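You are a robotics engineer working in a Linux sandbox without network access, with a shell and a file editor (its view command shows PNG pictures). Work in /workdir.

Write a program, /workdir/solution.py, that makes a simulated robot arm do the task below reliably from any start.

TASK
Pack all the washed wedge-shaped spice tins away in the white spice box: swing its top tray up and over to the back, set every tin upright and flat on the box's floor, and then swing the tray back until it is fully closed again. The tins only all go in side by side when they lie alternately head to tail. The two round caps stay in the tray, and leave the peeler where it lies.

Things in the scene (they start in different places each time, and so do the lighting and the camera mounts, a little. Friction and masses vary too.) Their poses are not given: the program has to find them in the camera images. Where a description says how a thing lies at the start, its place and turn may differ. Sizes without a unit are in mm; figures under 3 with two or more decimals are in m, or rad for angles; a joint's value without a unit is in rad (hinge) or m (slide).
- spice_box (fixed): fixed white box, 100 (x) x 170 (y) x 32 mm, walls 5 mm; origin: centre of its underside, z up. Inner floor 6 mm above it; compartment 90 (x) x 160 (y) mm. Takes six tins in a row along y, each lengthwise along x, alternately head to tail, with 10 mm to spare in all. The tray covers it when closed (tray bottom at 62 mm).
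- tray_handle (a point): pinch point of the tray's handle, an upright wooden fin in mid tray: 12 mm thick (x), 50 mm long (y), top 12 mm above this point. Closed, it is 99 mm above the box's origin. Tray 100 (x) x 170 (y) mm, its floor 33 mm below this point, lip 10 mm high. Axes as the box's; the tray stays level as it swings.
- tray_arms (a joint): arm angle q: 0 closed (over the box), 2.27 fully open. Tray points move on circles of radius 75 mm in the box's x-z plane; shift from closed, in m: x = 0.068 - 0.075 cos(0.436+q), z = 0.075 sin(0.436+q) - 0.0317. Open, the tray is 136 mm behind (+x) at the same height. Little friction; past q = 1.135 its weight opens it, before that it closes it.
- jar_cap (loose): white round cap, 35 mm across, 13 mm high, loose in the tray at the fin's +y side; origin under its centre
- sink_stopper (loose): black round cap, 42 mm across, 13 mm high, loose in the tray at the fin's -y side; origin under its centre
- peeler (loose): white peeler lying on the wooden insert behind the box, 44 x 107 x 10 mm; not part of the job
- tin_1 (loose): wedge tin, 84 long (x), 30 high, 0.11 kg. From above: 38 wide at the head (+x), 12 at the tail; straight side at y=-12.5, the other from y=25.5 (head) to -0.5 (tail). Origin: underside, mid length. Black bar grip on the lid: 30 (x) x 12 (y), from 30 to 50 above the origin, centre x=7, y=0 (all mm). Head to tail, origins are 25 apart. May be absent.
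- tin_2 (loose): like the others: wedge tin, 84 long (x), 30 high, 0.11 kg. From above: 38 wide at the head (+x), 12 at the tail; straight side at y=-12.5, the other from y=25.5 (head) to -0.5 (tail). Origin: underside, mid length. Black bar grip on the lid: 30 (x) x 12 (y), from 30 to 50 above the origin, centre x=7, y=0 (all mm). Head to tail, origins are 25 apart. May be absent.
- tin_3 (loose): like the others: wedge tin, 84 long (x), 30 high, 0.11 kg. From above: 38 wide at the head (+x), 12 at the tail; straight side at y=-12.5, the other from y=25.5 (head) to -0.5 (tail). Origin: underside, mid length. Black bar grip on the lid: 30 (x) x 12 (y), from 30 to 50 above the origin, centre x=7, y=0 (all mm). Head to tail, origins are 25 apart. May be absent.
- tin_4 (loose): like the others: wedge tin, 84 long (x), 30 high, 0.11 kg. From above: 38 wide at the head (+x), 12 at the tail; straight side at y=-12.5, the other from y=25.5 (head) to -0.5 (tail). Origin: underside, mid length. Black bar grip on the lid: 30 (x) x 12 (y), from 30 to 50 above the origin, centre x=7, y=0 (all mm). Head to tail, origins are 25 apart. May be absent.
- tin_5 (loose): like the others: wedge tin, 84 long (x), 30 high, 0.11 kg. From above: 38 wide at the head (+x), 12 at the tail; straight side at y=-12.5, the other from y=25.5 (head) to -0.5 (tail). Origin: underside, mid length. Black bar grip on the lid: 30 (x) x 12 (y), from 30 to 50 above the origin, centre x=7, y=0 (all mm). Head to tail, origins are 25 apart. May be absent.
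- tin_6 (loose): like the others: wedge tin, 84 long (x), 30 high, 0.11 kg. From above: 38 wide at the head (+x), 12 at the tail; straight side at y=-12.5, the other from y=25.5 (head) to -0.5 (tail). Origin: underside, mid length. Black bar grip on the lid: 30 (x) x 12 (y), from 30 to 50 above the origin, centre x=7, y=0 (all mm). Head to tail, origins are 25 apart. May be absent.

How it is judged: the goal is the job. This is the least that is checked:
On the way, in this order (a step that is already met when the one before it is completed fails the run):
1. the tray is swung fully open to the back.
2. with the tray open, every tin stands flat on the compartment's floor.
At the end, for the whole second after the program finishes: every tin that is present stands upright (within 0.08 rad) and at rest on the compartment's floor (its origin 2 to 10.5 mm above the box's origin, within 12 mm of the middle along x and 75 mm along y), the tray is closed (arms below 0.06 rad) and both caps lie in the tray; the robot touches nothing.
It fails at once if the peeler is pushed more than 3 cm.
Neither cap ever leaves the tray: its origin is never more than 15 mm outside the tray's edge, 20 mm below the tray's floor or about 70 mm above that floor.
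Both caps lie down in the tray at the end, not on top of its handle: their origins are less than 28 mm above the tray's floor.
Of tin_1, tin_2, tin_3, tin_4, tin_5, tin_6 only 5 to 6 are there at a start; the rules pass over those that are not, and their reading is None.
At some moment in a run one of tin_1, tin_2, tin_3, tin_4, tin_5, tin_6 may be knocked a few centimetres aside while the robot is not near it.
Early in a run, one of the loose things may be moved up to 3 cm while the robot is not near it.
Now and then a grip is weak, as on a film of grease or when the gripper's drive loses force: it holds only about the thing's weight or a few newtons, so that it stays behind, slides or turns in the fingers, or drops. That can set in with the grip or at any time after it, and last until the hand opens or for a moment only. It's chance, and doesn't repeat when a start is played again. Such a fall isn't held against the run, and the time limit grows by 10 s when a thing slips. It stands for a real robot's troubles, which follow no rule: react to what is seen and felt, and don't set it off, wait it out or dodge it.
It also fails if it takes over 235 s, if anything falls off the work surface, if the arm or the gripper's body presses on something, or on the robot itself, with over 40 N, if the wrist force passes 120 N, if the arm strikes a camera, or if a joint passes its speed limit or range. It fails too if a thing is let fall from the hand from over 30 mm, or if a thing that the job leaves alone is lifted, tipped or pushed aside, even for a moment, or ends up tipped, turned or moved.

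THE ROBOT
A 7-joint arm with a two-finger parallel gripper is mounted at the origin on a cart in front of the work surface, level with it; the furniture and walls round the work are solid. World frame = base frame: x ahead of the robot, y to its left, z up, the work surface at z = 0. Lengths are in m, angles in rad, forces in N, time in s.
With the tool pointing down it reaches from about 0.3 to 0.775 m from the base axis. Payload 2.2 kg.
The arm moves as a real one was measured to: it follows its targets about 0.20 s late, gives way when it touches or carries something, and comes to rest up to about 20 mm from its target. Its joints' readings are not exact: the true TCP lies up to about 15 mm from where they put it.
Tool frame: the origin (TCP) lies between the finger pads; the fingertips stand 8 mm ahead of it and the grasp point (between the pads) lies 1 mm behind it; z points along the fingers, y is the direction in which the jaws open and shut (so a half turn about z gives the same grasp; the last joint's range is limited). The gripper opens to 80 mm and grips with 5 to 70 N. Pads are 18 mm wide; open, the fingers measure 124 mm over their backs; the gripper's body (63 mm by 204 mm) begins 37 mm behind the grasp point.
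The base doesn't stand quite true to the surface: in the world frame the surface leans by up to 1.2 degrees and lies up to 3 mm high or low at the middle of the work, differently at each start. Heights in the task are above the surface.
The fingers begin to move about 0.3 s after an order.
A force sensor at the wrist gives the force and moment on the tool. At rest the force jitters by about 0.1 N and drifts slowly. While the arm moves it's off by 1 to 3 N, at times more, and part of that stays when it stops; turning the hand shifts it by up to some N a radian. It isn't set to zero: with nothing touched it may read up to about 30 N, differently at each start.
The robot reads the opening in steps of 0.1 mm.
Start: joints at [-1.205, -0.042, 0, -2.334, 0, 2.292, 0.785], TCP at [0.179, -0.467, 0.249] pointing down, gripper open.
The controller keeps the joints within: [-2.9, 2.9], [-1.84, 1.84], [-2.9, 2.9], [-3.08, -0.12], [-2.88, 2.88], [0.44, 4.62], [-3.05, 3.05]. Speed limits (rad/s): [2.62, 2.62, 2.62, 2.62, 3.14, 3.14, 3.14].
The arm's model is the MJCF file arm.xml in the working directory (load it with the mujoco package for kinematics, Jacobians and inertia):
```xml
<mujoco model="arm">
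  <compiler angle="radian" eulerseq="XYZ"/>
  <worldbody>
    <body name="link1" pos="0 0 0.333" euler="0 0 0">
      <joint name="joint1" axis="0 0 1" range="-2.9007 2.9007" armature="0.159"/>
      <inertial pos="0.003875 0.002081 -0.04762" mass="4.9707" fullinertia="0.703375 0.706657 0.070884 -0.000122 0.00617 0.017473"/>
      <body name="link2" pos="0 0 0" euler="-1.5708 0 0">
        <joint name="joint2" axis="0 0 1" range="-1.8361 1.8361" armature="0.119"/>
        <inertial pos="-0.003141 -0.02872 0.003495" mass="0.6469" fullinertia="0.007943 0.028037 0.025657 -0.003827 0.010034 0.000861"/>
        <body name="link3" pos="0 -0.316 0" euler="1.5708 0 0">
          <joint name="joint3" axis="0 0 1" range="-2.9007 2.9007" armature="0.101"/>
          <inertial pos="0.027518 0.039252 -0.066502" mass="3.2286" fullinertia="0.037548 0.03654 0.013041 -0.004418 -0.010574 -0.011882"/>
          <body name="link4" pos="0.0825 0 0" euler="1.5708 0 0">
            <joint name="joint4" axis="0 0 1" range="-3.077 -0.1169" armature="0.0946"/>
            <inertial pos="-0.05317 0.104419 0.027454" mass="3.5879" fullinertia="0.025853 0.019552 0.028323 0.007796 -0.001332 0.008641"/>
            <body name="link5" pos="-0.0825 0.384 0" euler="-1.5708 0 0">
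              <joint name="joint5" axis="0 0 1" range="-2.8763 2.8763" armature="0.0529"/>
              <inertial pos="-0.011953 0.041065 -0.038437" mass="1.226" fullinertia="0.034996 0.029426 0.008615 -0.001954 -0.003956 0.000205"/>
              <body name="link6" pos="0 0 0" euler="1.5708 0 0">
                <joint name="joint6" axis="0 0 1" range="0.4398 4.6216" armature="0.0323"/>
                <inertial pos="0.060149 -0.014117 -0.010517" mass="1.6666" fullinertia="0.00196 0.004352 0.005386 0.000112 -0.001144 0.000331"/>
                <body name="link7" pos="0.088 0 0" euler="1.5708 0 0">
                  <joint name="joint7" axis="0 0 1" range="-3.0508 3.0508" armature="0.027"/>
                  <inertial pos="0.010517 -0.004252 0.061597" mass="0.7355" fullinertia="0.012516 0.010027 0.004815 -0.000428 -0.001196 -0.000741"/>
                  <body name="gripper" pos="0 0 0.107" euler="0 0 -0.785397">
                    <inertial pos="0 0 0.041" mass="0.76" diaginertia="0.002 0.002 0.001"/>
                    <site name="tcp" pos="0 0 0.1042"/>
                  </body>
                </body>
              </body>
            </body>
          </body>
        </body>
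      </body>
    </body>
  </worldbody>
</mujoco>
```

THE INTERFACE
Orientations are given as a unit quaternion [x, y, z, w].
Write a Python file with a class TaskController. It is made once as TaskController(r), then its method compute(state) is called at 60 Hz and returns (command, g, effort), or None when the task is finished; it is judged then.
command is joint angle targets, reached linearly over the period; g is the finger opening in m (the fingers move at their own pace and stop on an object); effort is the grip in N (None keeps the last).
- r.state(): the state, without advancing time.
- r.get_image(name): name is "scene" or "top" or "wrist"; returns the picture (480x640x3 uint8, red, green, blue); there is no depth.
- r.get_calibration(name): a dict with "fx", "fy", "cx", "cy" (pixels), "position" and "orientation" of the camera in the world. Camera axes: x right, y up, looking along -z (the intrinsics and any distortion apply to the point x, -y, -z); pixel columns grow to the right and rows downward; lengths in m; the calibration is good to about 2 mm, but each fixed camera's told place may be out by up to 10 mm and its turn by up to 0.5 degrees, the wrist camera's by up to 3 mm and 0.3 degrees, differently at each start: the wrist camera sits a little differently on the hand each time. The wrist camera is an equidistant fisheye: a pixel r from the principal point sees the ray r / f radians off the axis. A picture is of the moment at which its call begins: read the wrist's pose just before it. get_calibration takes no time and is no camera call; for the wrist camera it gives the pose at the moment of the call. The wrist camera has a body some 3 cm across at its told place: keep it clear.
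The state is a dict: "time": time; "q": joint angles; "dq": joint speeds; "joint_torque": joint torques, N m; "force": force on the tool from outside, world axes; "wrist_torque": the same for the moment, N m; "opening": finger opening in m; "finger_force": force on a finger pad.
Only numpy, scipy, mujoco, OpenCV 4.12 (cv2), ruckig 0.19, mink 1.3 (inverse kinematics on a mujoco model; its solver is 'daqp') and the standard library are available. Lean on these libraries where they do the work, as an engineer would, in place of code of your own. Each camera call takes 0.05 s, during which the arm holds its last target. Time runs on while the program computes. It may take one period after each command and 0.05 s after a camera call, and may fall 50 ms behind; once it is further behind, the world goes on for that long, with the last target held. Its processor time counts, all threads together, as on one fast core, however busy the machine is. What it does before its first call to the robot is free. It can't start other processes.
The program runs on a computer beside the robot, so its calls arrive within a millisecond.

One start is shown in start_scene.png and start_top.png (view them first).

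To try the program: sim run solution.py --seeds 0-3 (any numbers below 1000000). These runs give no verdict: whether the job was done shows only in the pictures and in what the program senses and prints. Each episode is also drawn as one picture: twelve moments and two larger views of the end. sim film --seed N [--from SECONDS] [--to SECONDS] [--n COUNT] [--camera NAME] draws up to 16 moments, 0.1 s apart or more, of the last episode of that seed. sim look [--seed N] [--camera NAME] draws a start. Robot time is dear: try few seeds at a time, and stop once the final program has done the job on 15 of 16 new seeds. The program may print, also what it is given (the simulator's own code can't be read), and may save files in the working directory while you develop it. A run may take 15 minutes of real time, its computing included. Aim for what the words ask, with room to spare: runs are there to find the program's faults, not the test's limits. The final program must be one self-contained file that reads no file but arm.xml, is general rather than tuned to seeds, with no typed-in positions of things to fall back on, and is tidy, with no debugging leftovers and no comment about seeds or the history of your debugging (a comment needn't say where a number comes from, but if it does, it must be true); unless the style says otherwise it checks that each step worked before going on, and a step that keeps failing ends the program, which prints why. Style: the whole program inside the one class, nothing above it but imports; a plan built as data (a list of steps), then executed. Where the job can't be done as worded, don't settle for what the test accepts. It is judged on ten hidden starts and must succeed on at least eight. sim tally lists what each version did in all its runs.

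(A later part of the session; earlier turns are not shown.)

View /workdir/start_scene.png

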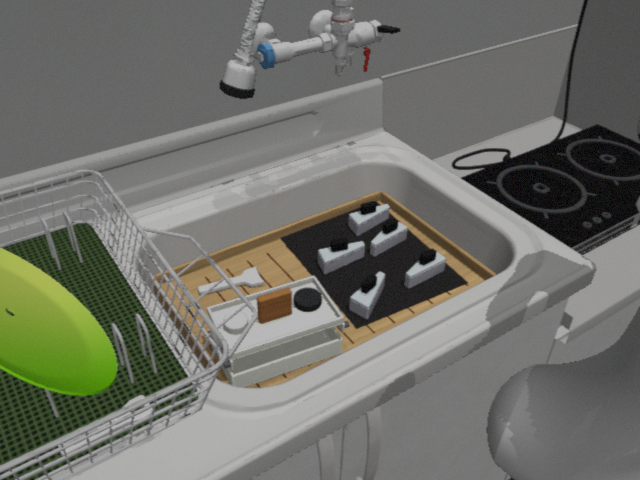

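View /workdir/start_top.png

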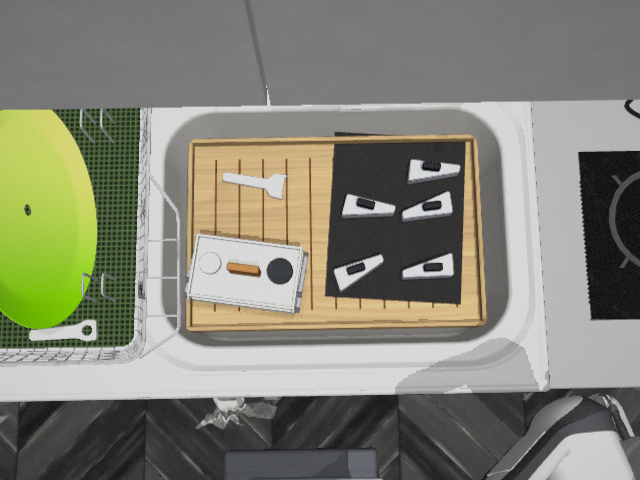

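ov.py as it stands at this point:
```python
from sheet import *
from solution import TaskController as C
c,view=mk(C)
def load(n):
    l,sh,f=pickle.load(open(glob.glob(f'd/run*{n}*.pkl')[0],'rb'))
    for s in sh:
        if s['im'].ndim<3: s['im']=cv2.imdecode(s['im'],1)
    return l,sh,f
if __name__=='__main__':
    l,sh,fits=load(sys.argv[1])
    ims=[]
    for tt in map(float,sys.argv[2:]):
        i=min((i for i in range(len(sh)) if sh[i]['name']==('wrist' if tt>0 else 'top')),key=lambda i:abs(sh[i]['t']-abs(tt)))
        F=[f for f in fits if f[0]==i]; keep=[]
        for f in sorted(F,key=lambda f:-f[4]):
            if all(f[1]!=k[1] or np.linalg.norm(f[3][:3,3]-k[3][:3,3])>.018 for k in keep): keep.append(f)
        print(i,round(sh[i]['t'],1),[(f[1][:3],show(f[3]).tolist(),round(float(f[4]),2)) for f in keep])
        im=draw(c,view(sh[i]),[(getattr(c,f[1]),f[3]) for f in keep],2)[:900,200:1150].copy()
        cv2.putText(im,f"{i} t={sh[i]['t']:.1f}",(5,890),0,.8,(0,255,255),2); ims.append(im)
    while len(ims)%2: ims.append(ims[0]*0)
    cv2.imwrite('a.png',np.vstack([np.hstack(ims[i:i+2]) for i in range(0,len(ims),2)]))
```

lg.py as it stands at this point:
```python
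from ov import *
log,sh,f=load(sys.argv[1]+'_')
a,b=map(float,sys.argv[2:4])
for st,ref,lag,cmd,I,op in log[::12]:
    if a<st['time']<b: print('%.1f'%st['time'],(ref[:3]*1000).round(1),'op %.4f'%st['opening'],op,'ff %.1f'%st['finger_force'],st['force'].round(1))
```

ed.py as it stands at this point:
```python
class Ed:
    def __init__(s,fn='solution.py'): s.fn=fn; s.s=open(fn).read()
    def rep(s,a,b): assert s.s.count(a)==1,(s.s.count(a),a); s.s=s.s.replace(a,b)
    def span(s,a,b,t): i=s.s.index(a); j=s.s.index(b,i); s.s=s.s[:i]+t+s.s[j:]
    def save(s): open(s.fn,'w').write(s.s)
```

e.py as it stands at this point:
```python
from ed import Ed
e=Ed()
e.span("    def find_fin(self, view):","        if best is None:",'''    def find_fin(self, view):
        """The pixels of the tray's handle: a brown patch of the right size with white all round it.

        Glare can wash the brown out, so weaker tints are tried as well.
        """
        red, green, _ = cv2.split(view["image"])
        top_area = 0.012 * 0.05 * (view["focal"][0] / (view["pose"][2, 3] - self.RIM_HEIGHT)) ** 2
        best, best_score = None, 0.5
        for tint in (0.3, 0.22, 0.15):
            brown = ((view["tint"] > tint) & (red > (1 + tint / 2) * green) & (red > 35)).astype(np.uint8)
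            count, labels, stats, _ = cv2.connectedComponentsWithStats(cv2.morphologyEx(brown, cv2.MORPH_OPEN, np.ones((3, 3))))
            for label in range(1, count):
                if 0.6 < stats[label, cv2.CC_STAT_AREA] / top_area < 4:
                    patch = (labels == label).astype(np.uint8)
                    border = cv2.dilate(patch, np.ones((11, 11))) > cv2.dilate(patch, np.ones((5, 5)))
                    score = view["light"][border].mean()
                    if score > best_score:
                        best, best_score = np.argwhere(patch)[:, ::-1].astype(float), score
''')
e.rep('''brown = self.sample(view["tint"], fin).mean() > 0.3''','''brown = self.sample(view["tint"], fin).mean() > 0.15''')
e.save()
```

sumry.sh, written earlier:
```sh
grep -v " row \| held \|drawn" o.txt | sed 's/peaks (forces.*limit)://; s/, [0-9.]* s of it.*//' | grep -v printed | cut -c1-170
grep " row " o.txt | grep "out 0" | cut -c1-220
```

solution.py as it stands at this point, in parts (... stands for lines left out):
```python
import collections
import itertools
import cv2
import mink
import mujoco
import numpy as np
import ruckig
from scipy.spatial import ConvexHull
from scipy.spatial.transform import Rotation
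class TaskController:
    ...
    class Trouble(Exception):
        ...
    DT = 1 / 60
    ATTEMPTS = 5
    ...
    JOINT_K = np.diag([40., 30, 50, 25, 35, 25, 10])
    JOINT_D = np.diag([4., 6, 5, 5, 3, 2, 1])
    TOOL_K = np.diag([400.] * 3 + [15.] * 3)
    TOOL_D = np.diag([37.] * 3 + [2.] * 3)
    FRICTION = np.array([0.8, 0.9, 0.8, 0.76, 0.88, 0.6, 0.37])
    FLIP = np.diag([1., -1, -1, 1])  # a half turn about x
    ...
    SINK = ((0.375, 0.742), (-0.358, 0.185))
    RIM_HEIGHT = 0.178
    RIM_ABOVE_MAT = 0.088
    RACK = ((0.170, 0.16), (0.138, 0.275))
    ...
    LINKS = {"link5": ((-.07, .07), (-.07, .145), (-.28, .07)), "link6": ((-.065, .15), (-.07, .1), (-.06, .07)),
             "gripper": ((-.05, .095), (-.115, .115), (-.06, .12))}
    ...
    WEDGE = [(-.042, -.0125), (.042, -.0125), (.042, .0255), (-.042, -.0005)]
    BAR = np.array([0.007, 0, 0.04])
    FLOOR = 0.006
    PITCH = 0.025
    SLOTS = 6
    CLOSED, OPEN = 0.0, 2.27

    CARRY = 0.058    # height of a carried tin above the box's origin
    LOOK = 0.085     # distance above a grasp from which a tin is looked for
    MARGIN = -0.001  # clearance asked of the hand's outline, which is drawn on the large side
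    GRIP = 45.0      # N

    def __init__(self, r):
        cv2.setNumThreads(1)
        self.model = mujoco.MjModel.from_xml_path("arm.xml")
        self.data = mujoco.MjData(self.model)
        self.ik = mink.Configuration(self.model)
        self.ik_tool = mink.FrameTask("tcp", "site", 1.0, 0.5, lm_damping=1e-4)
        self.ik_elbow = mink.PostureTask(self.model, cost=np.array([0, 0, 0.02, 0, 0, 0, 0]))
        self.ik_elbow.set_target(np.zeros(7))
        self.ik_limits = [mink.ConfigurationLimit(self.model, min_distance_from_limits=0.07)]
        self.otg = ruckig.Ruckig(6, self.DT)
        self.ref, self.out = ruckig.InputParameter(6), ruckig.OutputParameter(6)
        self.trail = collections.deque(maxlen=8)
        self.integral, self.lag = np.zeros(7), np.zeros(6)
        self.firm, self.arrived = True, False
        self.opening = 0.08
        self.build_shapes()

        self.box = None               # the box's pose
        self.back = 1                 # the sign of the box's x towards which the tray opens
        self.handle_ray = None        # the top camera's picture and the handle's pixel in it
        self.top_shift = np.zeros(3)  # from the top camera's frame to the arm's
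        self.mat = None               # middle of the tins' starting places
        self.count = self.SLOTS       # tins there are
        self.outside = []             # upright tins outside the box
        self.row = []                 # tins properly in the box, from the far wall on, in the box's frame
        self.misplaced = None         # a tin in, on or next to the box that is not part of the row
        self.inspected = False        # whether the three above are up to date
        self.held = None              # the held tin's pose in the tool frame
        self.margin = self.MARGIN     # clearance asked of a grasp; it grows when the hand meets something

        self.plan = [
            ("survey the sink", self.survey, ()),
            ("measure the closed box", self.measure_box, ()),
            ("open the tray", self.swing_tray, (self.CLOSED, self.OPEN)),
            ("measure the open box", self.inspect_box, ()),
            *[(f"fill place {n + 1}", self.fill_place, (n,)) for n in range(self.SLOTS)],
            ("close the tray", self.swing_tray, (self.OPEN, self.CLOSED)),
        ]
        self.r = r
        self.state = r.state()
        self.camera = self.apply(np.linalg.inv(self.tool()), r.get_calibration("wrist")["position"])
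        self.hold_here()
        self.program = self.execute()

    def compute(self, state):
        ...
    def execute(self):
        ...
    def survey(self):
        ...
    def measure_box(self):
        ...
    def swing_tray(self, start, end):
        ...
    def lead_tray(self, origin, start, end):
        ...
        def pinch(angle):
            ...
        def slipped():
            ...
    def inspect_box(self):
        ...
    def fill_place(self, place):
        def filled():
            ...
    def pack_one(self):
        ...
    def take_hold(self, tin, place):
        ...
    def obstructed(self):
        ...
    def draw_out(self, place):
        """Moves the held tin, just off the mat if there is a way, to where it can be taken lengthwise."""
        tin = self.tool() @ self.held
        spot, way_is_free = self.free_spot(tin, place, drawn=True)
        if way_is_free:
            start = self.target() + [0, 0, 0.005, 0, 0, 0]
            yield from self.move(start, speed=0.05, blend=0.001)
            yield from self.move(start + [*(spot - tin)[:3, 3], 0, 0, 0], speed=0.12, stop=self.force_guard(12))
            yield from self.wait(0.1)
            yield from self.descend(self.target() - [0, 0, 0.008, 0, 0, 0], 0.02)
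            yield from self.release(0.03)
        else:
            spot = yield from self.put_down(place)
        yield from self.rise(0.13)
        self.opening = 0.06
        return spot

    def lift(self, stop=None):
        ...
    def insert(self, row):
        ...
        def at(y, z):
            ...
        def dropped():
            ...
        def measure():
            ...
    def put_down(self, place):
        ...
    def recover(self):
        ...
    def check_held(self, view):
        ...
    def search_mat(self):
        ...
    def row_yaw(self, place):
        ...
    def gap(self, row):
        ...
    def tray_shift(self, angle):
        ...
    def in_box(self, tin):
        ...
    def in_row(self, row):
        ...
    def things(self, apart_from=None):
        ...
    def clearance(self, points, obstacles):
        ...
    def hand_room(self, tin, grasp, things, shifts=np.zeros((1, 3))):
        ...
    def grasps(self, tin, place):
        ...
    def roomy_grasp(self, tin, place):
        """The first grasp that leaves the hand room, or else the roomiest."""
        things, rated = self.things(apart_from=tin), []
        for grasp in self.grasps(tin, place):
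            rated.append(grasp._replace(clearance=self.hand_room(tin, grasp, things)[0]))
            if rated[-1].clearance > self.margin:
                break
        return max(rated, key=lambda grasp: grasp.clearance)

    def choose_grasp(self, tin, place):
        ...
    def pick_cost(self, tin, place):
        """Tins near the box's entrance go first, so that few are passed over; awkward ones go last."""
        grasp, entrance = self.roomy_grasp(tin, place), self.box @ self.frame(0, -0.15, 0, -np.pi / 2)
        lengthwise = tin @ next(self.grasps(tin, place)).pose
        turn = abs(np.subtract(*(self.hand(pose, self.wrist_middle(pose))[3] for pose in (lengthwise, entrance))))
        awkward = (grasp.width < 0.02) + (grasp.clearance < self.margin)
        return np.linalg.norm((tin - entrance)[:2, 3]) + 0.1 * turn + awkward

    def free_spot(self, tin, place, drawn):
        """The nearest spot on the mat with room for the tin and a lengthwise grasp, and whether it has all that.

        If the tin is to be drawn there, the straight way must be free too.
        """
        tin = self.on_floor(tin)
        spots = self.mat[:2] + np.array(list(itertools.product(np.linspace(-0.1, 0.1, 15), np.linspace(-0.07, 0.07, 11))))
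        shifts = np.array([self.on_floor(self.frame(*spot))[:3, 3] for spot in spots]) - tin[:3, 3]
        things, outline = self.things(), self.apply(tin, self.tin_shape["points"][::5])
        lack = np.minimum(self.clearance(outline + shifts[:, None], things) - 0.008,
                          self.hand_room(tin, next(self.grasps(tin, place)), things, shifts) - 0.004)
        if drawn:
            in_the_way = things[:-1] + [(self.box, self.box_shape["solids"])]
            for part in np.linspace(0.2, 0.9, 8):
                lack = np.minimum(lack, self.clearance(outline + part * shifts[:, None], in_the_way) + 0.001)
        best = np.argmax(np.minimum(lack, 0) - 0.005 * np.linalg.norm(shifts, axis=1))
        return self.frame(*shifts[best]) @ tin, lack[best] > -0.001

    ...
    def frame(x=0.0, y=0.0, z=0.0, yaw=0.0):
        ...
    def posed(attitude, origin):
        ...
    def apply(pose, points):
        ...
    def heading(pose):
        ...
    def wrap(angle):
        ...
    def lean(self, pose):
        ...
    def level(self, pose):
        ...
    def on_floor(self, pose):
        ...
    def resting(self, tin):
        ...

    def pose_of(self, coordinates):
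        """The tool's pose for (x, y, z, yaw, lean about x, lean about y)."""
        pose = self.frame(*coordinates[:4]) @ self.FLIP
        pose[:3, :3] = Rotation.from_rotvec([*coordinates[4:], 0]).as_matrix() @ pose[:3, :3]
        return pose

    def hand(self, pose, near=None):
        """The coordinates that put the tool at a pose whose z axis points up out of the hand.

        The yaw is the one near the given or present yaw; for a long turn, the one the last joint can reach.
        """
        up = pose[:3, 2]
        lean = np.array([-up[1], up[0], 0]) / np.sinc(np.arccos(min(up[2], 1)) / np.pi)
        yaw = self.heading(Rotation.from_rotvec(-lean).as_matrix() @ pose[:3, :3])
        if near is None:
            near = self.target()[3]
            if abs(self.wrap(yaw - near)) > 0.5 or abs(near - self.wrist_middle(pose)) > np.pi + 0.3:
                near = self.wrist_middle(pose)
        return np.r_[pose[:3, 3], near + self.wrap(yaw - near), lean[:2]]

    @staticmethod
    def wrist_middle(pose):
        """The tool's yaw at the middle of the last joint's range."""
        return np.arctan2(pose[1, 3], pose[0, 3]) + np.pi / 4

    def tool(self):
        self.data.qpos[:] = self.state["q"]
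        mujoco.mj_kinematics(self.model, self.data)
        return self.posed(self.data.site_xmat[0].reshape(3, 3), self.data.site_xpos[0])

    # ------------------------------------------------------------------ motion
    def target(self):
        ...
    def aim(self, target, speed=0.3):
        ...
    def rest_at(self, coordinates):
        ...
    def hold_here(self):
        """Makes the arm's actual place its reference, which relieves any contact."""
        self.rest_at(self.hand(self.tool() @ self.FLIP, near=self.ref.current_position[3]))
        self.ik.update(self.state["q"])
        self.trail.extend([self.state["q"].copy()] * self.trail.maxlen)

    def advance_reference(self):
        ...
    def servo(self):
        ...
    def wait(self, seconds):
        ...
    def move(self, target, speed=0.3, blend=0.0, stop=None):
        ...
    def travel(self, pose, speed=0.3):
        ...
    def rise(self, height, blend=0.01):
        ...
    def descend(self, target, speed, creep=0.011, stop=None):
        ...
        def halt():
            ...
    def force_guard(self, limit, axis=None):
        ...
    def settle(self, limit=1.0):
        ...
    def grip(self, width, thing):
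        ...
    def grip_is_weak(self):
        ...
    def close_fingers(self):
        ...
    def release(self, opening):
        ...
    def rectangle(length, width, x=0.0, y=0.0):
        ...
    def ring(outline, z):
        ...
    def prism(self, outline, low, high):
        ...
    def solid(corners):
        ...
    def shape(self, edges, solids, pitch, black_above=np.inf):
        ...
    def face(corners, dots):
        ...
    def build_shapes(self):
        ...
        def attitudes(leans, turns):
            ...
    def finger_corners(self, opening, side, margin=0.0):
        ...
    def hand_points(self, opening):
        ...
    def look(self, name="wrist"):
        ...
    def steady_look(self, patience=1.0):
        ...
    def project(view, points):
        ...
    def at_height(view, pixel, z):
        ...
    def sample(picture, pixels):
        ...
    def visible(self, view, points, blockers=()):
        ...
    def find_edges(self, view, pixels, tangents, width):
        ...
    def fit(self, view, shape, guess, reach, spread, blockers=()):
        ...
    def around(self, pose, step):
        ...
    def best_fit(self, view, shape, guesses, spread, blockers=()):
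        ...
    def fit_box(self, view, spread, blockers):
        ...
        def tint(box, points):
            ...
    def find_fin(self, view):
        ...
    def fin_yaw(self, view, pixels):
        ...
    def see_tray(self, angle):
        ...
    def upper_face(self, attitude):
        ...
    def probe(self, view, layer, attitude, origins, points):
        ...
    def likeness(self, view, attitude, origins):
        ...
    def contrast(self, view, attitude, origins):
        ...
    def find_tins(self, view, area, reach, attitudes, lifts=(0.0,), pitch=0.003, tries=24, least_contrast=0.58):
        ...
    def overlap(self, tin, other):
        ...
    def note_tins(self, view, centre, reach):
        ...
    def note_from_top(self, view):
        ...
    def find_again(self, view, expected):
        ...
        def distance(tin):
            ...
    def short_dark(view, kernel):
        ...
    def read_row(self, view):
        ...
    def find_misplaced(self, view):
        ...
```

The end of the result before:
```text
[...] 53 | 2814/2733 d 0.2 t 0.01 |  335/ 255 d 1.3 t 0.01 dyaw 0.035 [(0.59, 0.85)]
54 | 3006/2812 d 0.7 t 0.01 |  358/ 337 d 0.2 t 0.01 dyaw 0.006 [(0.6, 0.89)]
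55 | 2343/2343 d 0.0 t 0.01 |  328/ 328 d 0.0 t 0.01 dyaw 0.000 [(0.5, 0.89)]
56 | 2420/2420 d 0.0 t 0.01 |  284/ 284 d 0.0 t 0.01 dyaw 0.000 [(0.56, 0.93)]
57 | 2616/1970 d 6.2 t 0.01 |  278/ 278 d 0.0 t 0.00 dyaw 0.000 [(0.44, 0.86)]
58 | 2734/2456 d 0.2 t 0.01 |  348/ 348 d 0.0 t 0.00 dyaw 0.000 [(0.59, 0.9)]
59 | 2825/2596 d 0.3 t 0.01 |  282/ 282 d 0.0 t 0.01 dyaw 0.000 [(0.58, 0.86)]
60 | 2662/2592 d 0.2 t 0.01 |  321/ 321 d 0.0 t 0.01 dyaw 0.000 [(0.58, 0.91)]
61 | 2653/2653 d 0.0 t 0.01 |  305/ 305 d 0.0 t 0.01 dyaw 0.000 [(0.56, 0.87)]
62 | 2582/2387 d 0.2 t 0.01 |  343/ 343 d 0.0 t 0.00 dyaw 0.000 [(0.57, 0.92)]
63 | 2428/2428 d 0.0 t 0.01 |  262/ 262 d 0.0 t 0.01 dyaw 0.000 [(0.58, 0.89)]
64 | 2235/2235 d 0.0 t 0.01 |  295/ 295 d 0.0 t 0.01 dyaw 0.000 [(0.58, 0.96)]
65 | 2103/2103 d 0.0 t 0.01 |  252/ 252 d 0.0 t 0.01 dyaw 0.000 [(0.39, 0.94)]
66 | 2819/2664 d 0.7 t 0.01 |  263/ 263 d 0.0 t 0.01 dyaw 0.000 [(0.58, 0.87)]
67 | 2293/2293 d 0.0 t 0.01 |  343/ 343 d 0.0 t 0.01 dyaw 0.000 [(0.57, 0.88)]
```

```bash
cd /workdir; cat solution.py wrap.py > w.py; sim run w.py --seeds 100,103 > o.txt; bash sumry.sh; cat > js.py <<'EOF'
from ov import *
lim=np.array([2.62]*4+[3.14]*3)
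for n in sys.argv[1:]:
    l,sh,f=load(n+'_')
    t=np.array([x[0]['time'] for x in l]);dq=np.array([x[0]['dq'] for x in l])/lim;q=np.array([x[0]['q'] for x in l]);ref=np.array([x[1] for x in l])
    k=np.abs(dq).max(axis=1).argmax(); print(n,'max',np.abs(dq).max(axis=0).round(2),'qmin',q.min(0).round(2),'qmax',q.max(0).round(2))
    if np.abs(dq).max()>.65:
        for i in range(k-60,k+60,8): print('%.2f'%t[i],q[i].round(2),dq[i].round(2),ref[i].round(2))
EOF
python js.py 068 069
```

```text
seed 100: ran (159.51 s
   {'wrist_N': 8.09, 'joint_speed': 0.8}
    125.0 s, fill place 6: the hand met something above the tin
    Done: 6 tins packed and the tray closed
    saved d/run069_39723.pkl
seed 103: ran (151.26 s
   {'wrist_N': 7.17, 'joint_speed': 0.58}
    119.8 s, fill place 6: the grip on the tin went weak
    Done: 6 tins packed and the tray closed
    saved d/run068_23232.pkl
2 run
    148.6 row [[-3.5, 67.5, 6.0, -0.4], [-2.2, 43.7, 6.1, -0.2], [-2.4, 17.8, 5.9, -0.7], [-0.9, -7.9, 5.7, -0.4], [-0.2, -33.5, 5.8, -0.3], [-0.1, -63.4, 5.8, -0.1]] out 0 mis None box [487.3, 32.9, 88.0, -8.5, 0.0, -1.
    140.3 row [[-3.1, 69.5, 6.0, 2.0], [-2.4, 43.1, 5.9, 1.1], [-2.0, 18.1, 5.6, -0.2], [-1.1, -7.2, 5.8, -0.6], [-0.1, -33.1, 5.6, -0.8], [-0.1, -63.4, 5.7, -0.4]] out 0 mis None box [477.2, 36.0, 84.5, 0.9, -1.1, -0.8]
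068 max [0.38 0.37 0.02 0.52 0.05 0.16 0.58] qmin [-1.21 -0.46 -0.   -2.64 -0.1   2.11 -2.95] qmax [ 0.1   0.7   0.   -1.51  0.    2.65  2.49]
069 max [0.77 0.35 0.8  0.48 0.46 0.15 0.5 ] qmin [-1.21 -0.42 -0.58 -2.6  -0.26  2.13 -2.85] qmax [ 0.16  0.65  0.03 -1.6   0.23  2.62  2.99]
28.93 [ 0.07 -0.07  0.   -2.37 -0.03  2.29  2.62] [-0.1  -0.   -0.   -0.01 -0.    0.01  0.06] [ 0.49  0.02  0.25 -1.8  -0.02  0.01]
29.06 [ 0.02 -0.07 -0.   -2.37 -0.03  2.3   2.66] [-0.16  0.   -0.   -0.02 -0.    0.02  0.1 ] [ 0.49 -0.02  0.24 -1.91 -0.02  0.01]
29.19 [-0.05 -0.06 -0.   -2.38 -0.03  2.3   2.71] [-0.22  0.02 -0.    0.    0.    0.02  0.14] [ 0.49 -0.05  0.24 -2.05 -0.02  0.01]
29.32 [-0.12 -0.05 -0.   -2.37 -0.03  2.31  2.77] [-0.22  0.06  0.    0.03  0.    0.02  0.14] [ 0.49 -0.09  0.24 -2.19 -0.02  0.  ]
29.46 [-0.2  -0.03 -0.   -2.35 -0.03  2.32  2.83] [-0.23  0.08 -0.    0.07 -0.    0.01  0.15] [ 0.49 -0.13  0.23 -2.33 -0.02  0.  ]
29.59 [-0.28  0.01 -0.   -2.32 -0.03  2.33  2.89] [-0.22  0.1  -0.    0.1  -0.    0.01  0.15] [ 0.49 -0.17  0.23 -2.47 -0.02  0.  ]
29.73 [-0.35  0.04 -0.   -2.28 -0.03  2.33  2.95] [-0.2   0.11 -0.    0.12  0.    0.    0.15] [ 0.49 -0.21  0.23 -2.59 -0.02  0.  ]
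29.86 [-0.29  0.09 -0.13 -2.24  0.    2.33  2.97] [ 0.64  0.14 -0.77  0.11  0.15 -0.   -0.02] [ 0.49 -0.23  0.23 -2.68 -0.02  0.  ]
29.99 [-0.05  0.13 -0.4  -2.21  0.06  2.33  2.98] [ 0.63  0.1  -0.74  0.07  0.1  -0.    0.03] [ 0.49 -0.25  0.23 -2.72 -0.02  0.  ]
30.12 [ 0.05  0.15 -0.53 -2.19  0.08  2.33  2.98] [-0.01  0.   -0.03  0.02  0.01 -0.01  0.  ] [ 0.49 -0.25  0.23 -2.73 -0.02  0.  ]
30.26 [ 0.03  0.15 -0.51 -2.19  0.08  2.32  2.98] [-0.02  0.    0.04 -0.    0.01 -0.01 -0.  ] [ 0.49 -0.25  0.23 -2.73 -0.02  0.  ]
30.39 [ 0.04  0.15 -0.52 -2.19  0.08  2.32  2.98] [ 0.03  0.01 -0.03  0.    0.   -0.    0.  ] [ 0.49 -0.25  0.23 -2.73 -0.02  0.  ]
30.52 [ 0.04  0.15 -0.52 -2.19  0.08  2.32  2.98] [-0.  0.  0.  0.  0. -0.  0.] [ 0.49 -0.25  0.23 -2.73 -0.02  0.  ]
30.66 [ 0.04  0.15 -0.52 -2.19  0.08  2.32  2.98] [-0.  0.  0.  0.  0. -0. -0.] [ 0.49 -0.25  0.23 -2.73 -0.02  0.  ]
31.07 [ 0.04  0.15 -0.52 -2.19  0.08  2.32  2.98] [-0.01  0.    0.01  0.    0.    0.   -0.  ] [ 0.49 -0.25  0.22 -2.73 -0.02  0.  ]
```

```bash
cd /workdir; grep -A22 "^seed 100: ran" o.txt | cut -c1-190; python lg.py 069 112 126; sim film --seed 100 --from 116 --to 124 --n 8 --camera scene
```

```text
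seed 100: ran (159.51 s, 8.97 s of it while the program computed)
  peaks (forces smoothed over 0.04 s; joint_speed as a share of its limit): {'wrist_N': 8.09, 'joint_speed': 0.8}
  printed:
    13.5 row [] out 6 mis None box [487.1, 32.8, 88.6, -8.4, 0.1, -1.3]
      19.6 held [-1.1, 7.2, -46.3, -90.1, -0.4, -0.8] clear 28.3 h 0.0460 w 0.030 q3 -0.00 q7 0.58 at [ 0.45 -0.13  0.13 -0.04 -0.02  0.01] out 5
    28.2 row [[0.2, -8.7, 5.7, -0.0]] out 5 mis None box [487.2, 32.9, 88.7, -8.4, 0.0, -1.2]
      34.3 held [-1.5, -7.5, -50.1, 90.2, 0.7, -0.0] clear 0.5 h 0.0505 w 0.030 q3 -0.19 q7 2.98 at [ 0.49 -0.25  0.14 -2.71 -0.02  0.  ] out 4
    45.7 row [[-2.6, 17.4, 5.9, -0.5], [-0.6, -7.9, 5.7, -0.6]] out 4 mis None box [487.2, 33.0, 88.6, -8.4, 0.0, -1.2]
      52.2 held [-5.1, 7.0, -46.1, -90.3, -1.3, -4.3] clear 16.8 h 0.0460 w 0.030 q3 -0.36 q7 2.98 at [ 0.57 -0.23  0.13 -2.73 -0.02  0.  ] out 3
    63.2 row [[-3.5, 43.5, 5.8, -0.0], [-1.7, 18.7, 5.6, 0.3], [-0.6, -8.2, 5.7, 1.0]] out 3 mis None box [487.3, 33.0, 88.4, -8.4, 0.0, -1.1]
      71.9 held [-0.8, -7.0, -45.9, 90.2, 0.2, 0.1] clear 2.7 h 0.0460 w 0.030 q3 0.00 q7 -2.85 at [ 0.64 -0.25  0.13  3.29 -0.02  0.  ] out 2
    85.7 row [[-3.5, 67.4, 5.9, -0.4], [-2.2, 43.5, 6.1, -0.5], [-2.2, 18.0, 6.1, 0.0], [-0.7, -7.6, 5.7, -0.6]] out 2 mis None box [487.3, 32.9, 88.0, -8.5, 0.0, -1.1]
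      90.9 held [6.1, 0.0, -46.1, 179.7, 0.7, -0.0] clear 9.6 h 0.0460 w 0.012 q3 0.00 q7 2.37 at [ 0.6  -0.11  0.13 -1.75 -0.02  0.  ] out 1
      102.0 held [-0.5, 7.4, -46.4, -90.4, -0.1, -0.6] clear 0.7 h 0.0460 w 0.030 q3 0.00 q7 -2.38 at [ 0.58 -0.14  0.13  2.96 -0.02  0.  ] out 1
    114.8 row [[-3.5, 67.5, 5.9, -0.3], [-2.2, 43.7, 6.1, -0.3], [-2.2, 18.2, 6.0, 0.2], [-0.8, -7.9, 5.8, -0.4], [-0.1, -33.5, 5.9, -0.4]] out 1 mis None box [487.3, 32.8, 88.0, -8.5, 0.0, 
    125.0 row [[-3.4, 67.4, 5.8, -0.4], [-2.1, 43.6, 6.1, -0.2], [-2.2, 18.4, 6.2, 0.2], [-0.9, -8.0, 5.7, -0.5], [0.1, -33.5, 5.9, -0.5]] out 1 mis None box [487.2, 32.8, 88.1, -8.5, 0.0, -
    125.0 s, fill place 6: the hand met something above the tin
      130.1 held [7.1, -5.8, -45.3, -179.5, 0.9, 8.3] clear 6.7 h 0.0460 w 0.012 q3 0.00 q7 1.79 at [ 0.65 -0.12  0.13 -1.25  0.02 -0.13] out 0
      138.6 held [-0.6, -7.5, -46.1, 90.0, 0.7, 1.1] clear -0.5 h 0.0460 w 0.030 q3 0.00 q7 0.28 at [ 0.64 -0.14  0.13  0.32 -0.02  0.  ] out 0
    148.6 row [[-3.5, 67.5, 6.0, -0.4], [-2.2, 43.7, 6.1, -0.2], [-2.4, 17.8, 5.9, -0.7], [-0.9, -7.9, 5.7, -0.4], [-0.2, -33.5, 5.8, -0.3], [-0.1, -63.4, 5.8, -0.1]] out 0 mis None box [487
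    Done: 6 tins packed and the tray closed
    saved d/run069_39723.pkl
seed 103: ran (151.26 s, 8.14 s of it while the program computed)
112.0 [474.2   4.1 141.2] op 0.0296 0.0 ff 45.0 [ 16.1 -20.   -9.8]
112.2 [474.5   6.5 141.1] op 0.0296 0.0 ff 45.0 [ 16.2 -20.4  -9.9]
112.5 [474.7   8.2 141.1] op 0.0296 0.0 ff 45.0 [ 16.5 -20.  -10. ]
112.7 [474.7   7.9 141.2] op 0.0296 0.048 ff 45.0 [ 16.2 -20.3  -9.8]
112.8 [474.7   7.9 141.2] op 0.0296 0.048 ff 45.0 [ 16.4 -20.6  -9.8]
113.0 [474.7   7.9 141.2] op 0.0389 0.048 ff 0.0 [ 16.3 -20.2  -8.8]
113.2 [474.7   7.9 142.3] op 0.0478 0.048 ff 0.0 [ 16.3 -20.1  -8.9]
113.5 [474.8   8.6 160.3] op 0.0480 0.048 ff 0.0 [ 16.1 -19.9 -10.1]
113.7 [475.1   9.9 194.5] op 0.0480 0.08 ff 0.0 [ 15.9 -20.7  -8.3]
113.8 [479.1  18.8 221.6] op 0.0480 0.08 ff 0.0 [ 16.2 -20.9  -8.9]
114.0 [484.2  36.4 243.4] op 0.0558 0.08 ff 0.0 [ 16.  -19.9  -8.2]
114.2 [486.7  40.3 247.3] op 0.0753 0.08 ff 0.0 [ 16.8 -20.   -8.6]
114.5 [486.7  40.3 247.3] op 0.0799 0.08 ff 0.0 [ 16.  -19.7  -8.9]
115.2 [493.5  33.9 246.5] op 0.0800 0.08 ff 0.0 [ 15.3 -19.3  -8.7]
115.4 [525.6   3.7 242.3] op 0.0800 0.08 ff 0.0 [ 14.9 -19.2  -7.8]
115.6 [579.4 -47.2 235.2] op 0.0800 0.08 ff 0.0 [ 16.3 -19.6 -10. ]
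115.8 [627.7 -92.8 228.9] op 0.0800 0.08 ff 0.0 [ 17.4 -20.3  -8.6]
116.0 [ 649.9 -113.8  226. ] op 0.0800 0.08 ff 0.0 [ 18.1 -21.1  -9.2]
116.2 [ 651.9 -115.7  225.8] op 0.0800 0.08 ff 0.0 [ 16.9 -20.   -9.2]
116.6 [ 651.9 -115.7  225.8] op 0.0800 0.044 ff 0.0 [ 16.6 -20.1  -8.9]
116.8 [ 651.9 -115.9  225.6] op 0.0800 0.044 ff 0.0 [ 16.7 -19.9  -9.1]
117.0 [ 651.6 -116.5  225.3] op 0.0676 0.044 ff 0.0 [ 16.7 -20.   -8.5]
117.2 [ 651.4 -117.2  225. ] op 0.0478 0.044 ff 0.0 [ 17.  -20.3  -9.1]
117.4 [ 651.1 -117.9  224.7] op 0.0441 0.044 ff 0.0 [ 17.4 -20.   -8.8]
117.6 [ 650.8 -118.6  224.3] op 0.0439 0.044 ff 0.0 [ 17.4 -19.1  -8.8]
117.8 [ 650.6 -119.2  224. ] op 0.0439 0.044 ff 0.0 [ 17.8 -19.1  -8.9]
118.0 [ 650.4 -119.7  223.7] op 0.0439 0.044 ff 0.0 [ 18.  -18.9  -8.9]
118.2 [ 650.3 -119.9  223.7] op 0.0439 0.044 ff 0.0 [ 17.8 -18.7  -9.3]
118.4 [ 650.3 -119.9  220.6] op 0.0439 0.044 ff 0.0 [ 18.2 -18.6  -8.6]
118.6 [ 650.3 -120.3  198.2] op 0.0439 0.044 ff 0.0 [ 17.6 -19.1  -8.4]
118.8 [ 650.2 -120.8  173.6] op 0.0439 0.044 ff 0.0 [ 17.9 -18.5  -9.7]
119.0 [ 650.2 -120.9  168.7] op 0.0439 0.044 ff 0.0 [ 17.9 -18.9  -9.3]
119.3 [ 650.1 -120.9  168.6] op 0.0439 0.044 ff 0.0 [ 17.7 -18.5  -8.9]
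119.5 [ 649.7 -121.   160.1] op 0.0439 0.044 ff 0.0 [ 17.9 -18.6  -8.2]
119.7 [ 649.1 -121.   148.5] op 0.0439 0.044 ff 0.0 [ 18.  -18.9  -9.8]
119.9 [ 649.  -121.1  150.6] op 0.0439 0.044 ff 0.0 [ 17.7 -18.7  -8.9]
120.1 [ 648.9 -121.1  148.2] op 0.0439 0.044 ff 0.0 [ 17.8 -18.8  -8.6]
120.3 [ 648.8 -121.1  144.2] op 0.0439 0.044 ff 0.0 [ 17.8 -18.6  -8.7]
120.5 [ 648.7 -121.1  140.2] op 0.0439 0.044 ff 0.9 [ 17.2 -19.3  -6.7]
120.7 [ 649.1 -121.6  143.4] op 0.0439 0.044 ff 2.3 [ 16.5 -20.6  -3.1]
120.9 [ 649.1 -121.3  157.3] op 0.0439 0.044 ff 0.0 [ 18.1 -18.7  -9.9]
121.1 [ 649.1 -120.7  190.4] op 0.0439 0.044 ff 0.0 [ 17.9 -18.7  -9.6]
121.3 [ 649.2 -120.2  214.8] op 0.0439 0.044 ff 0.0 [ 17.8 -18.8  -8.4]
121.5 [ 649.2 -120.1  218. ] op 0.0439 0.08 ff 0.0 [ 17.7 -18.5  -8.9]
121.7 [ 649.2 -120.1  218. ] op 0.0439 0.08 ff 0.0 [ 17.7 -18.9  -9.2]
121.9 [ 649.2 -120.1  218. ] op 0.0502 0.08 ff 0.0 [ 17.7 -18.7  -9.4]
122.1 [ 649.2 -120.1  218. ] op 0.0696 0.08 ff 0.0 [ 17.7 -18.5  -8.8]
122.5 [ 647.7 -118.7  218.3] op 0.0800 0.08 ff 0.0 [ 17.8 -19.   -9.3]
122.8 [ 635.9 -107.3  220.5] op 0.0800 0.08 ff 0.0 [ 18.3 -18.9  -9.2]
123.0 [615.8 -87.9 224.2] op 0.0800 0.08 ff 0.0 [ 17.6 -19.2  -8.7]
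123.2 [595.3 -68.  228. ] op 0.0800 0.08 ff 0.0 [ 17.8 -19.5  -9.5]
123.3 [574.7 -48.1 231.9] op 0.0800 0.08 ff 0.0 [ 17.4 -20.2  -8.5]
123.5 [554.1 -28.2 235.7] op 0.0800 0.08 ff 0.0 [ 18.7 -20.3  -9. ]
123.8 [533.6  -8.3 239.5] op 0.0800 0.08 ff 0.0 [ 17.5 -20.2  -8.8]
124.0 [513.   11.6 243.3] op 0.0800 0.08 ff 0.0 [ 17.5 -20.6  -9. ]
124.2 [495.   29.1 246.7] op 0.0800 0.08 ff 0.0 [ 16.3 -19.9  -9.6]
124.3 [488.1  35.7 247.9] op 0.0800 0.08 ff 0.0 [ 15.7 -19.3  -8.7]
124.5 [487.9  35.9 248. ] op 0.0800 0.08 ff 0.0 [ 16.3 -20.   -8.7]
125.3 [490.1  33.7 247.6] op 0.0800 0.08 ff 0.0 [ 16.2 -19.8  -8.9]
125.5 [512.5  10.9 243.6] op 0.0800 0.08 ff 0.0 [ 14.8 -19.2  -9.3]
125.7 [559.8 -37.2 235.1] op 0.0800 0.08 ff 0.0 [ 15.2 -19.2  -8.3]
125.9 [609.6 -87.9 226.2] op 0.0800 0.08 ff 0.0 [ 17.1 -20.6  -9.4]
picture: /workdir/pics/part_4_100.png
```

```bash
cd /workdir; cat > e.py <<'EOF'
from ed import Ed
e=Ed()
e.rep("""    GRIP = 45.0      # N
""","""    TWIST = 2.95     # how far a grasp may turn the last joint from its middle
    GRIP = 45.0      # N
""")
e.rep("""        self.ik_limits = [mink.ConfigurationLimit(self.model, min_distance_from_limits=0.07)]
""","""        self.ik_limits = [mink.ConfigurationLimit(self.model, min_distance_from_limits=0.05),
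                          mink.VelocityLimit(self.model, {"joint3": 0.3 * self.DT})]
""")
e.rep("""        for grasp in self.grasps(tin, place):
            rated.append(grasp._replace(clearance=self.hand_room(tin, grasp, things)[0]))
            if rated[-1].clearance > self.margin:
                break
""","""        for grasp in self.grasps(tin, place):
            if abs(self.twist(tin @ grasp.pose)) < self.TWIST:
                rated.append(grasp._replace(clearance=self.hand_room(tin, grasp, things)[0]))
                if rated[-1].clearance > self.margin:
                    break
""")
e.rep("""        \"\"\"The first grasp that leaves the hand room, or else the roomiest.\"\"\"""","""        \"\"\"Of the grasps that the wrist can reach, the first that leaves the hand room, or else the roomiest.\"\"\"""")
e.rep("""        lengthwise = tin @ next(self.grasps(tin, place)).pose
        turn = abs(np.subtract(*(self.hand(pose, self.wrist_middle(pose))[3] for pose in (lengthwise, entrance))))
""","""        turn = abs(self.twist(tin @ next(self.grasps(tin, place)).pose) - self.twist(entrance))
""")
e.rep("""        If the tin is to be drawn there, the straight way must be free too.
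        \"\"\"
        tin = self.on_floor(tin)
""","""        The tin is turned if that grasp would be near the end of the wrist's range. If it is to be drawn
        to the spot, the straight way must be free too.
        \"\"\"
        tin, grasp = self.on_floor(tin), next(self.grasps(tin, place))
        twist = self.twist(tin @ grasp.pose)
        tin = tin @ self.frame(yaw=np.clip(twist, 0.25 - self.TWIST, self.TWIST - 0.25) - twist)
""")
e.rep("""                          self.hand_room(tin, next(self.grasps(tin, place)), things, shifts) - 0.004)
""","""                          self.hand_room(tin, grasp, things, shifts) - 0.004)
""")
e.rep("""            start = self.target() + [0, 0, 0.005, 0, 0, 0]
            yield from self.move(start, speed=0.05, blend=0.001)
            yield from self.move(start + [*(spot - tin)[:3, 3], 0, 0, 0], speed=0.12, stop=self.force_guard(12))
""","""            yield from self.move(self.target() + [0, 0, 0.005, 0, 0, 0], speed=0.05, blend=0.001)
            end = spot @ np.linalg.inv(self.on_floor(tin)) @ self.pose_of(self.target()) @ self.FLIP
            yield from self.move(self.hand(end), speed=0.12, stop=self.force_guard(12))
""")
e.span("    def hand(self, pose, near=None):","    def tool(self):",'''    def hand(self, pose):
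        """The coordinates that put the tool at a pose whose z axis points up out of the hand.

        Of the yaws a whole turn apart, it is the one nearest the middle of the last joint's range.
        """
        up = pose[:3, 2]
        lean = np.array([-up[1], up[0], 0]) / np.sinc(np.arccos(min(up[2], 1)) / np.pi)
        yaw = self.heading(Rotation.from_rotvec(-lean).as_matrix() @ pose[:3, :3])
        middle = self.wrist_middle(pose)
        return np.r_[pose[:3, 3], middle + self.wrap(yaw - middle), lean[:2]]

    def twist(self, pose):
        """How far the hand is turned from the middle of the last joint's range at this pose."""
        return self.hand(pose)[3] - self.wrist_middle(pose)

    @staticmethod
    def wrist_middle(pose):
        """The tool's yaw at the middle of the last joint's range."""
        return np.arctan2(pose[1, 3], pose[0, 3]) + np.pi / 4

''')
e.rep("self.hand(self.tool() @ self.FLIP, near=self.ref.current_position[3])","self.hand(self.tool() @ self.FLIP)")
e.save()
EOF
python e.py; grep -n "wrist_middle\|near=" solution.py
```

```text
609:        middle = self.wrist_middle(pose)
614:        return self.hand(pose)[3] - self.wrist_middle(pose)
617:    def wrist_middle(pose):
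```

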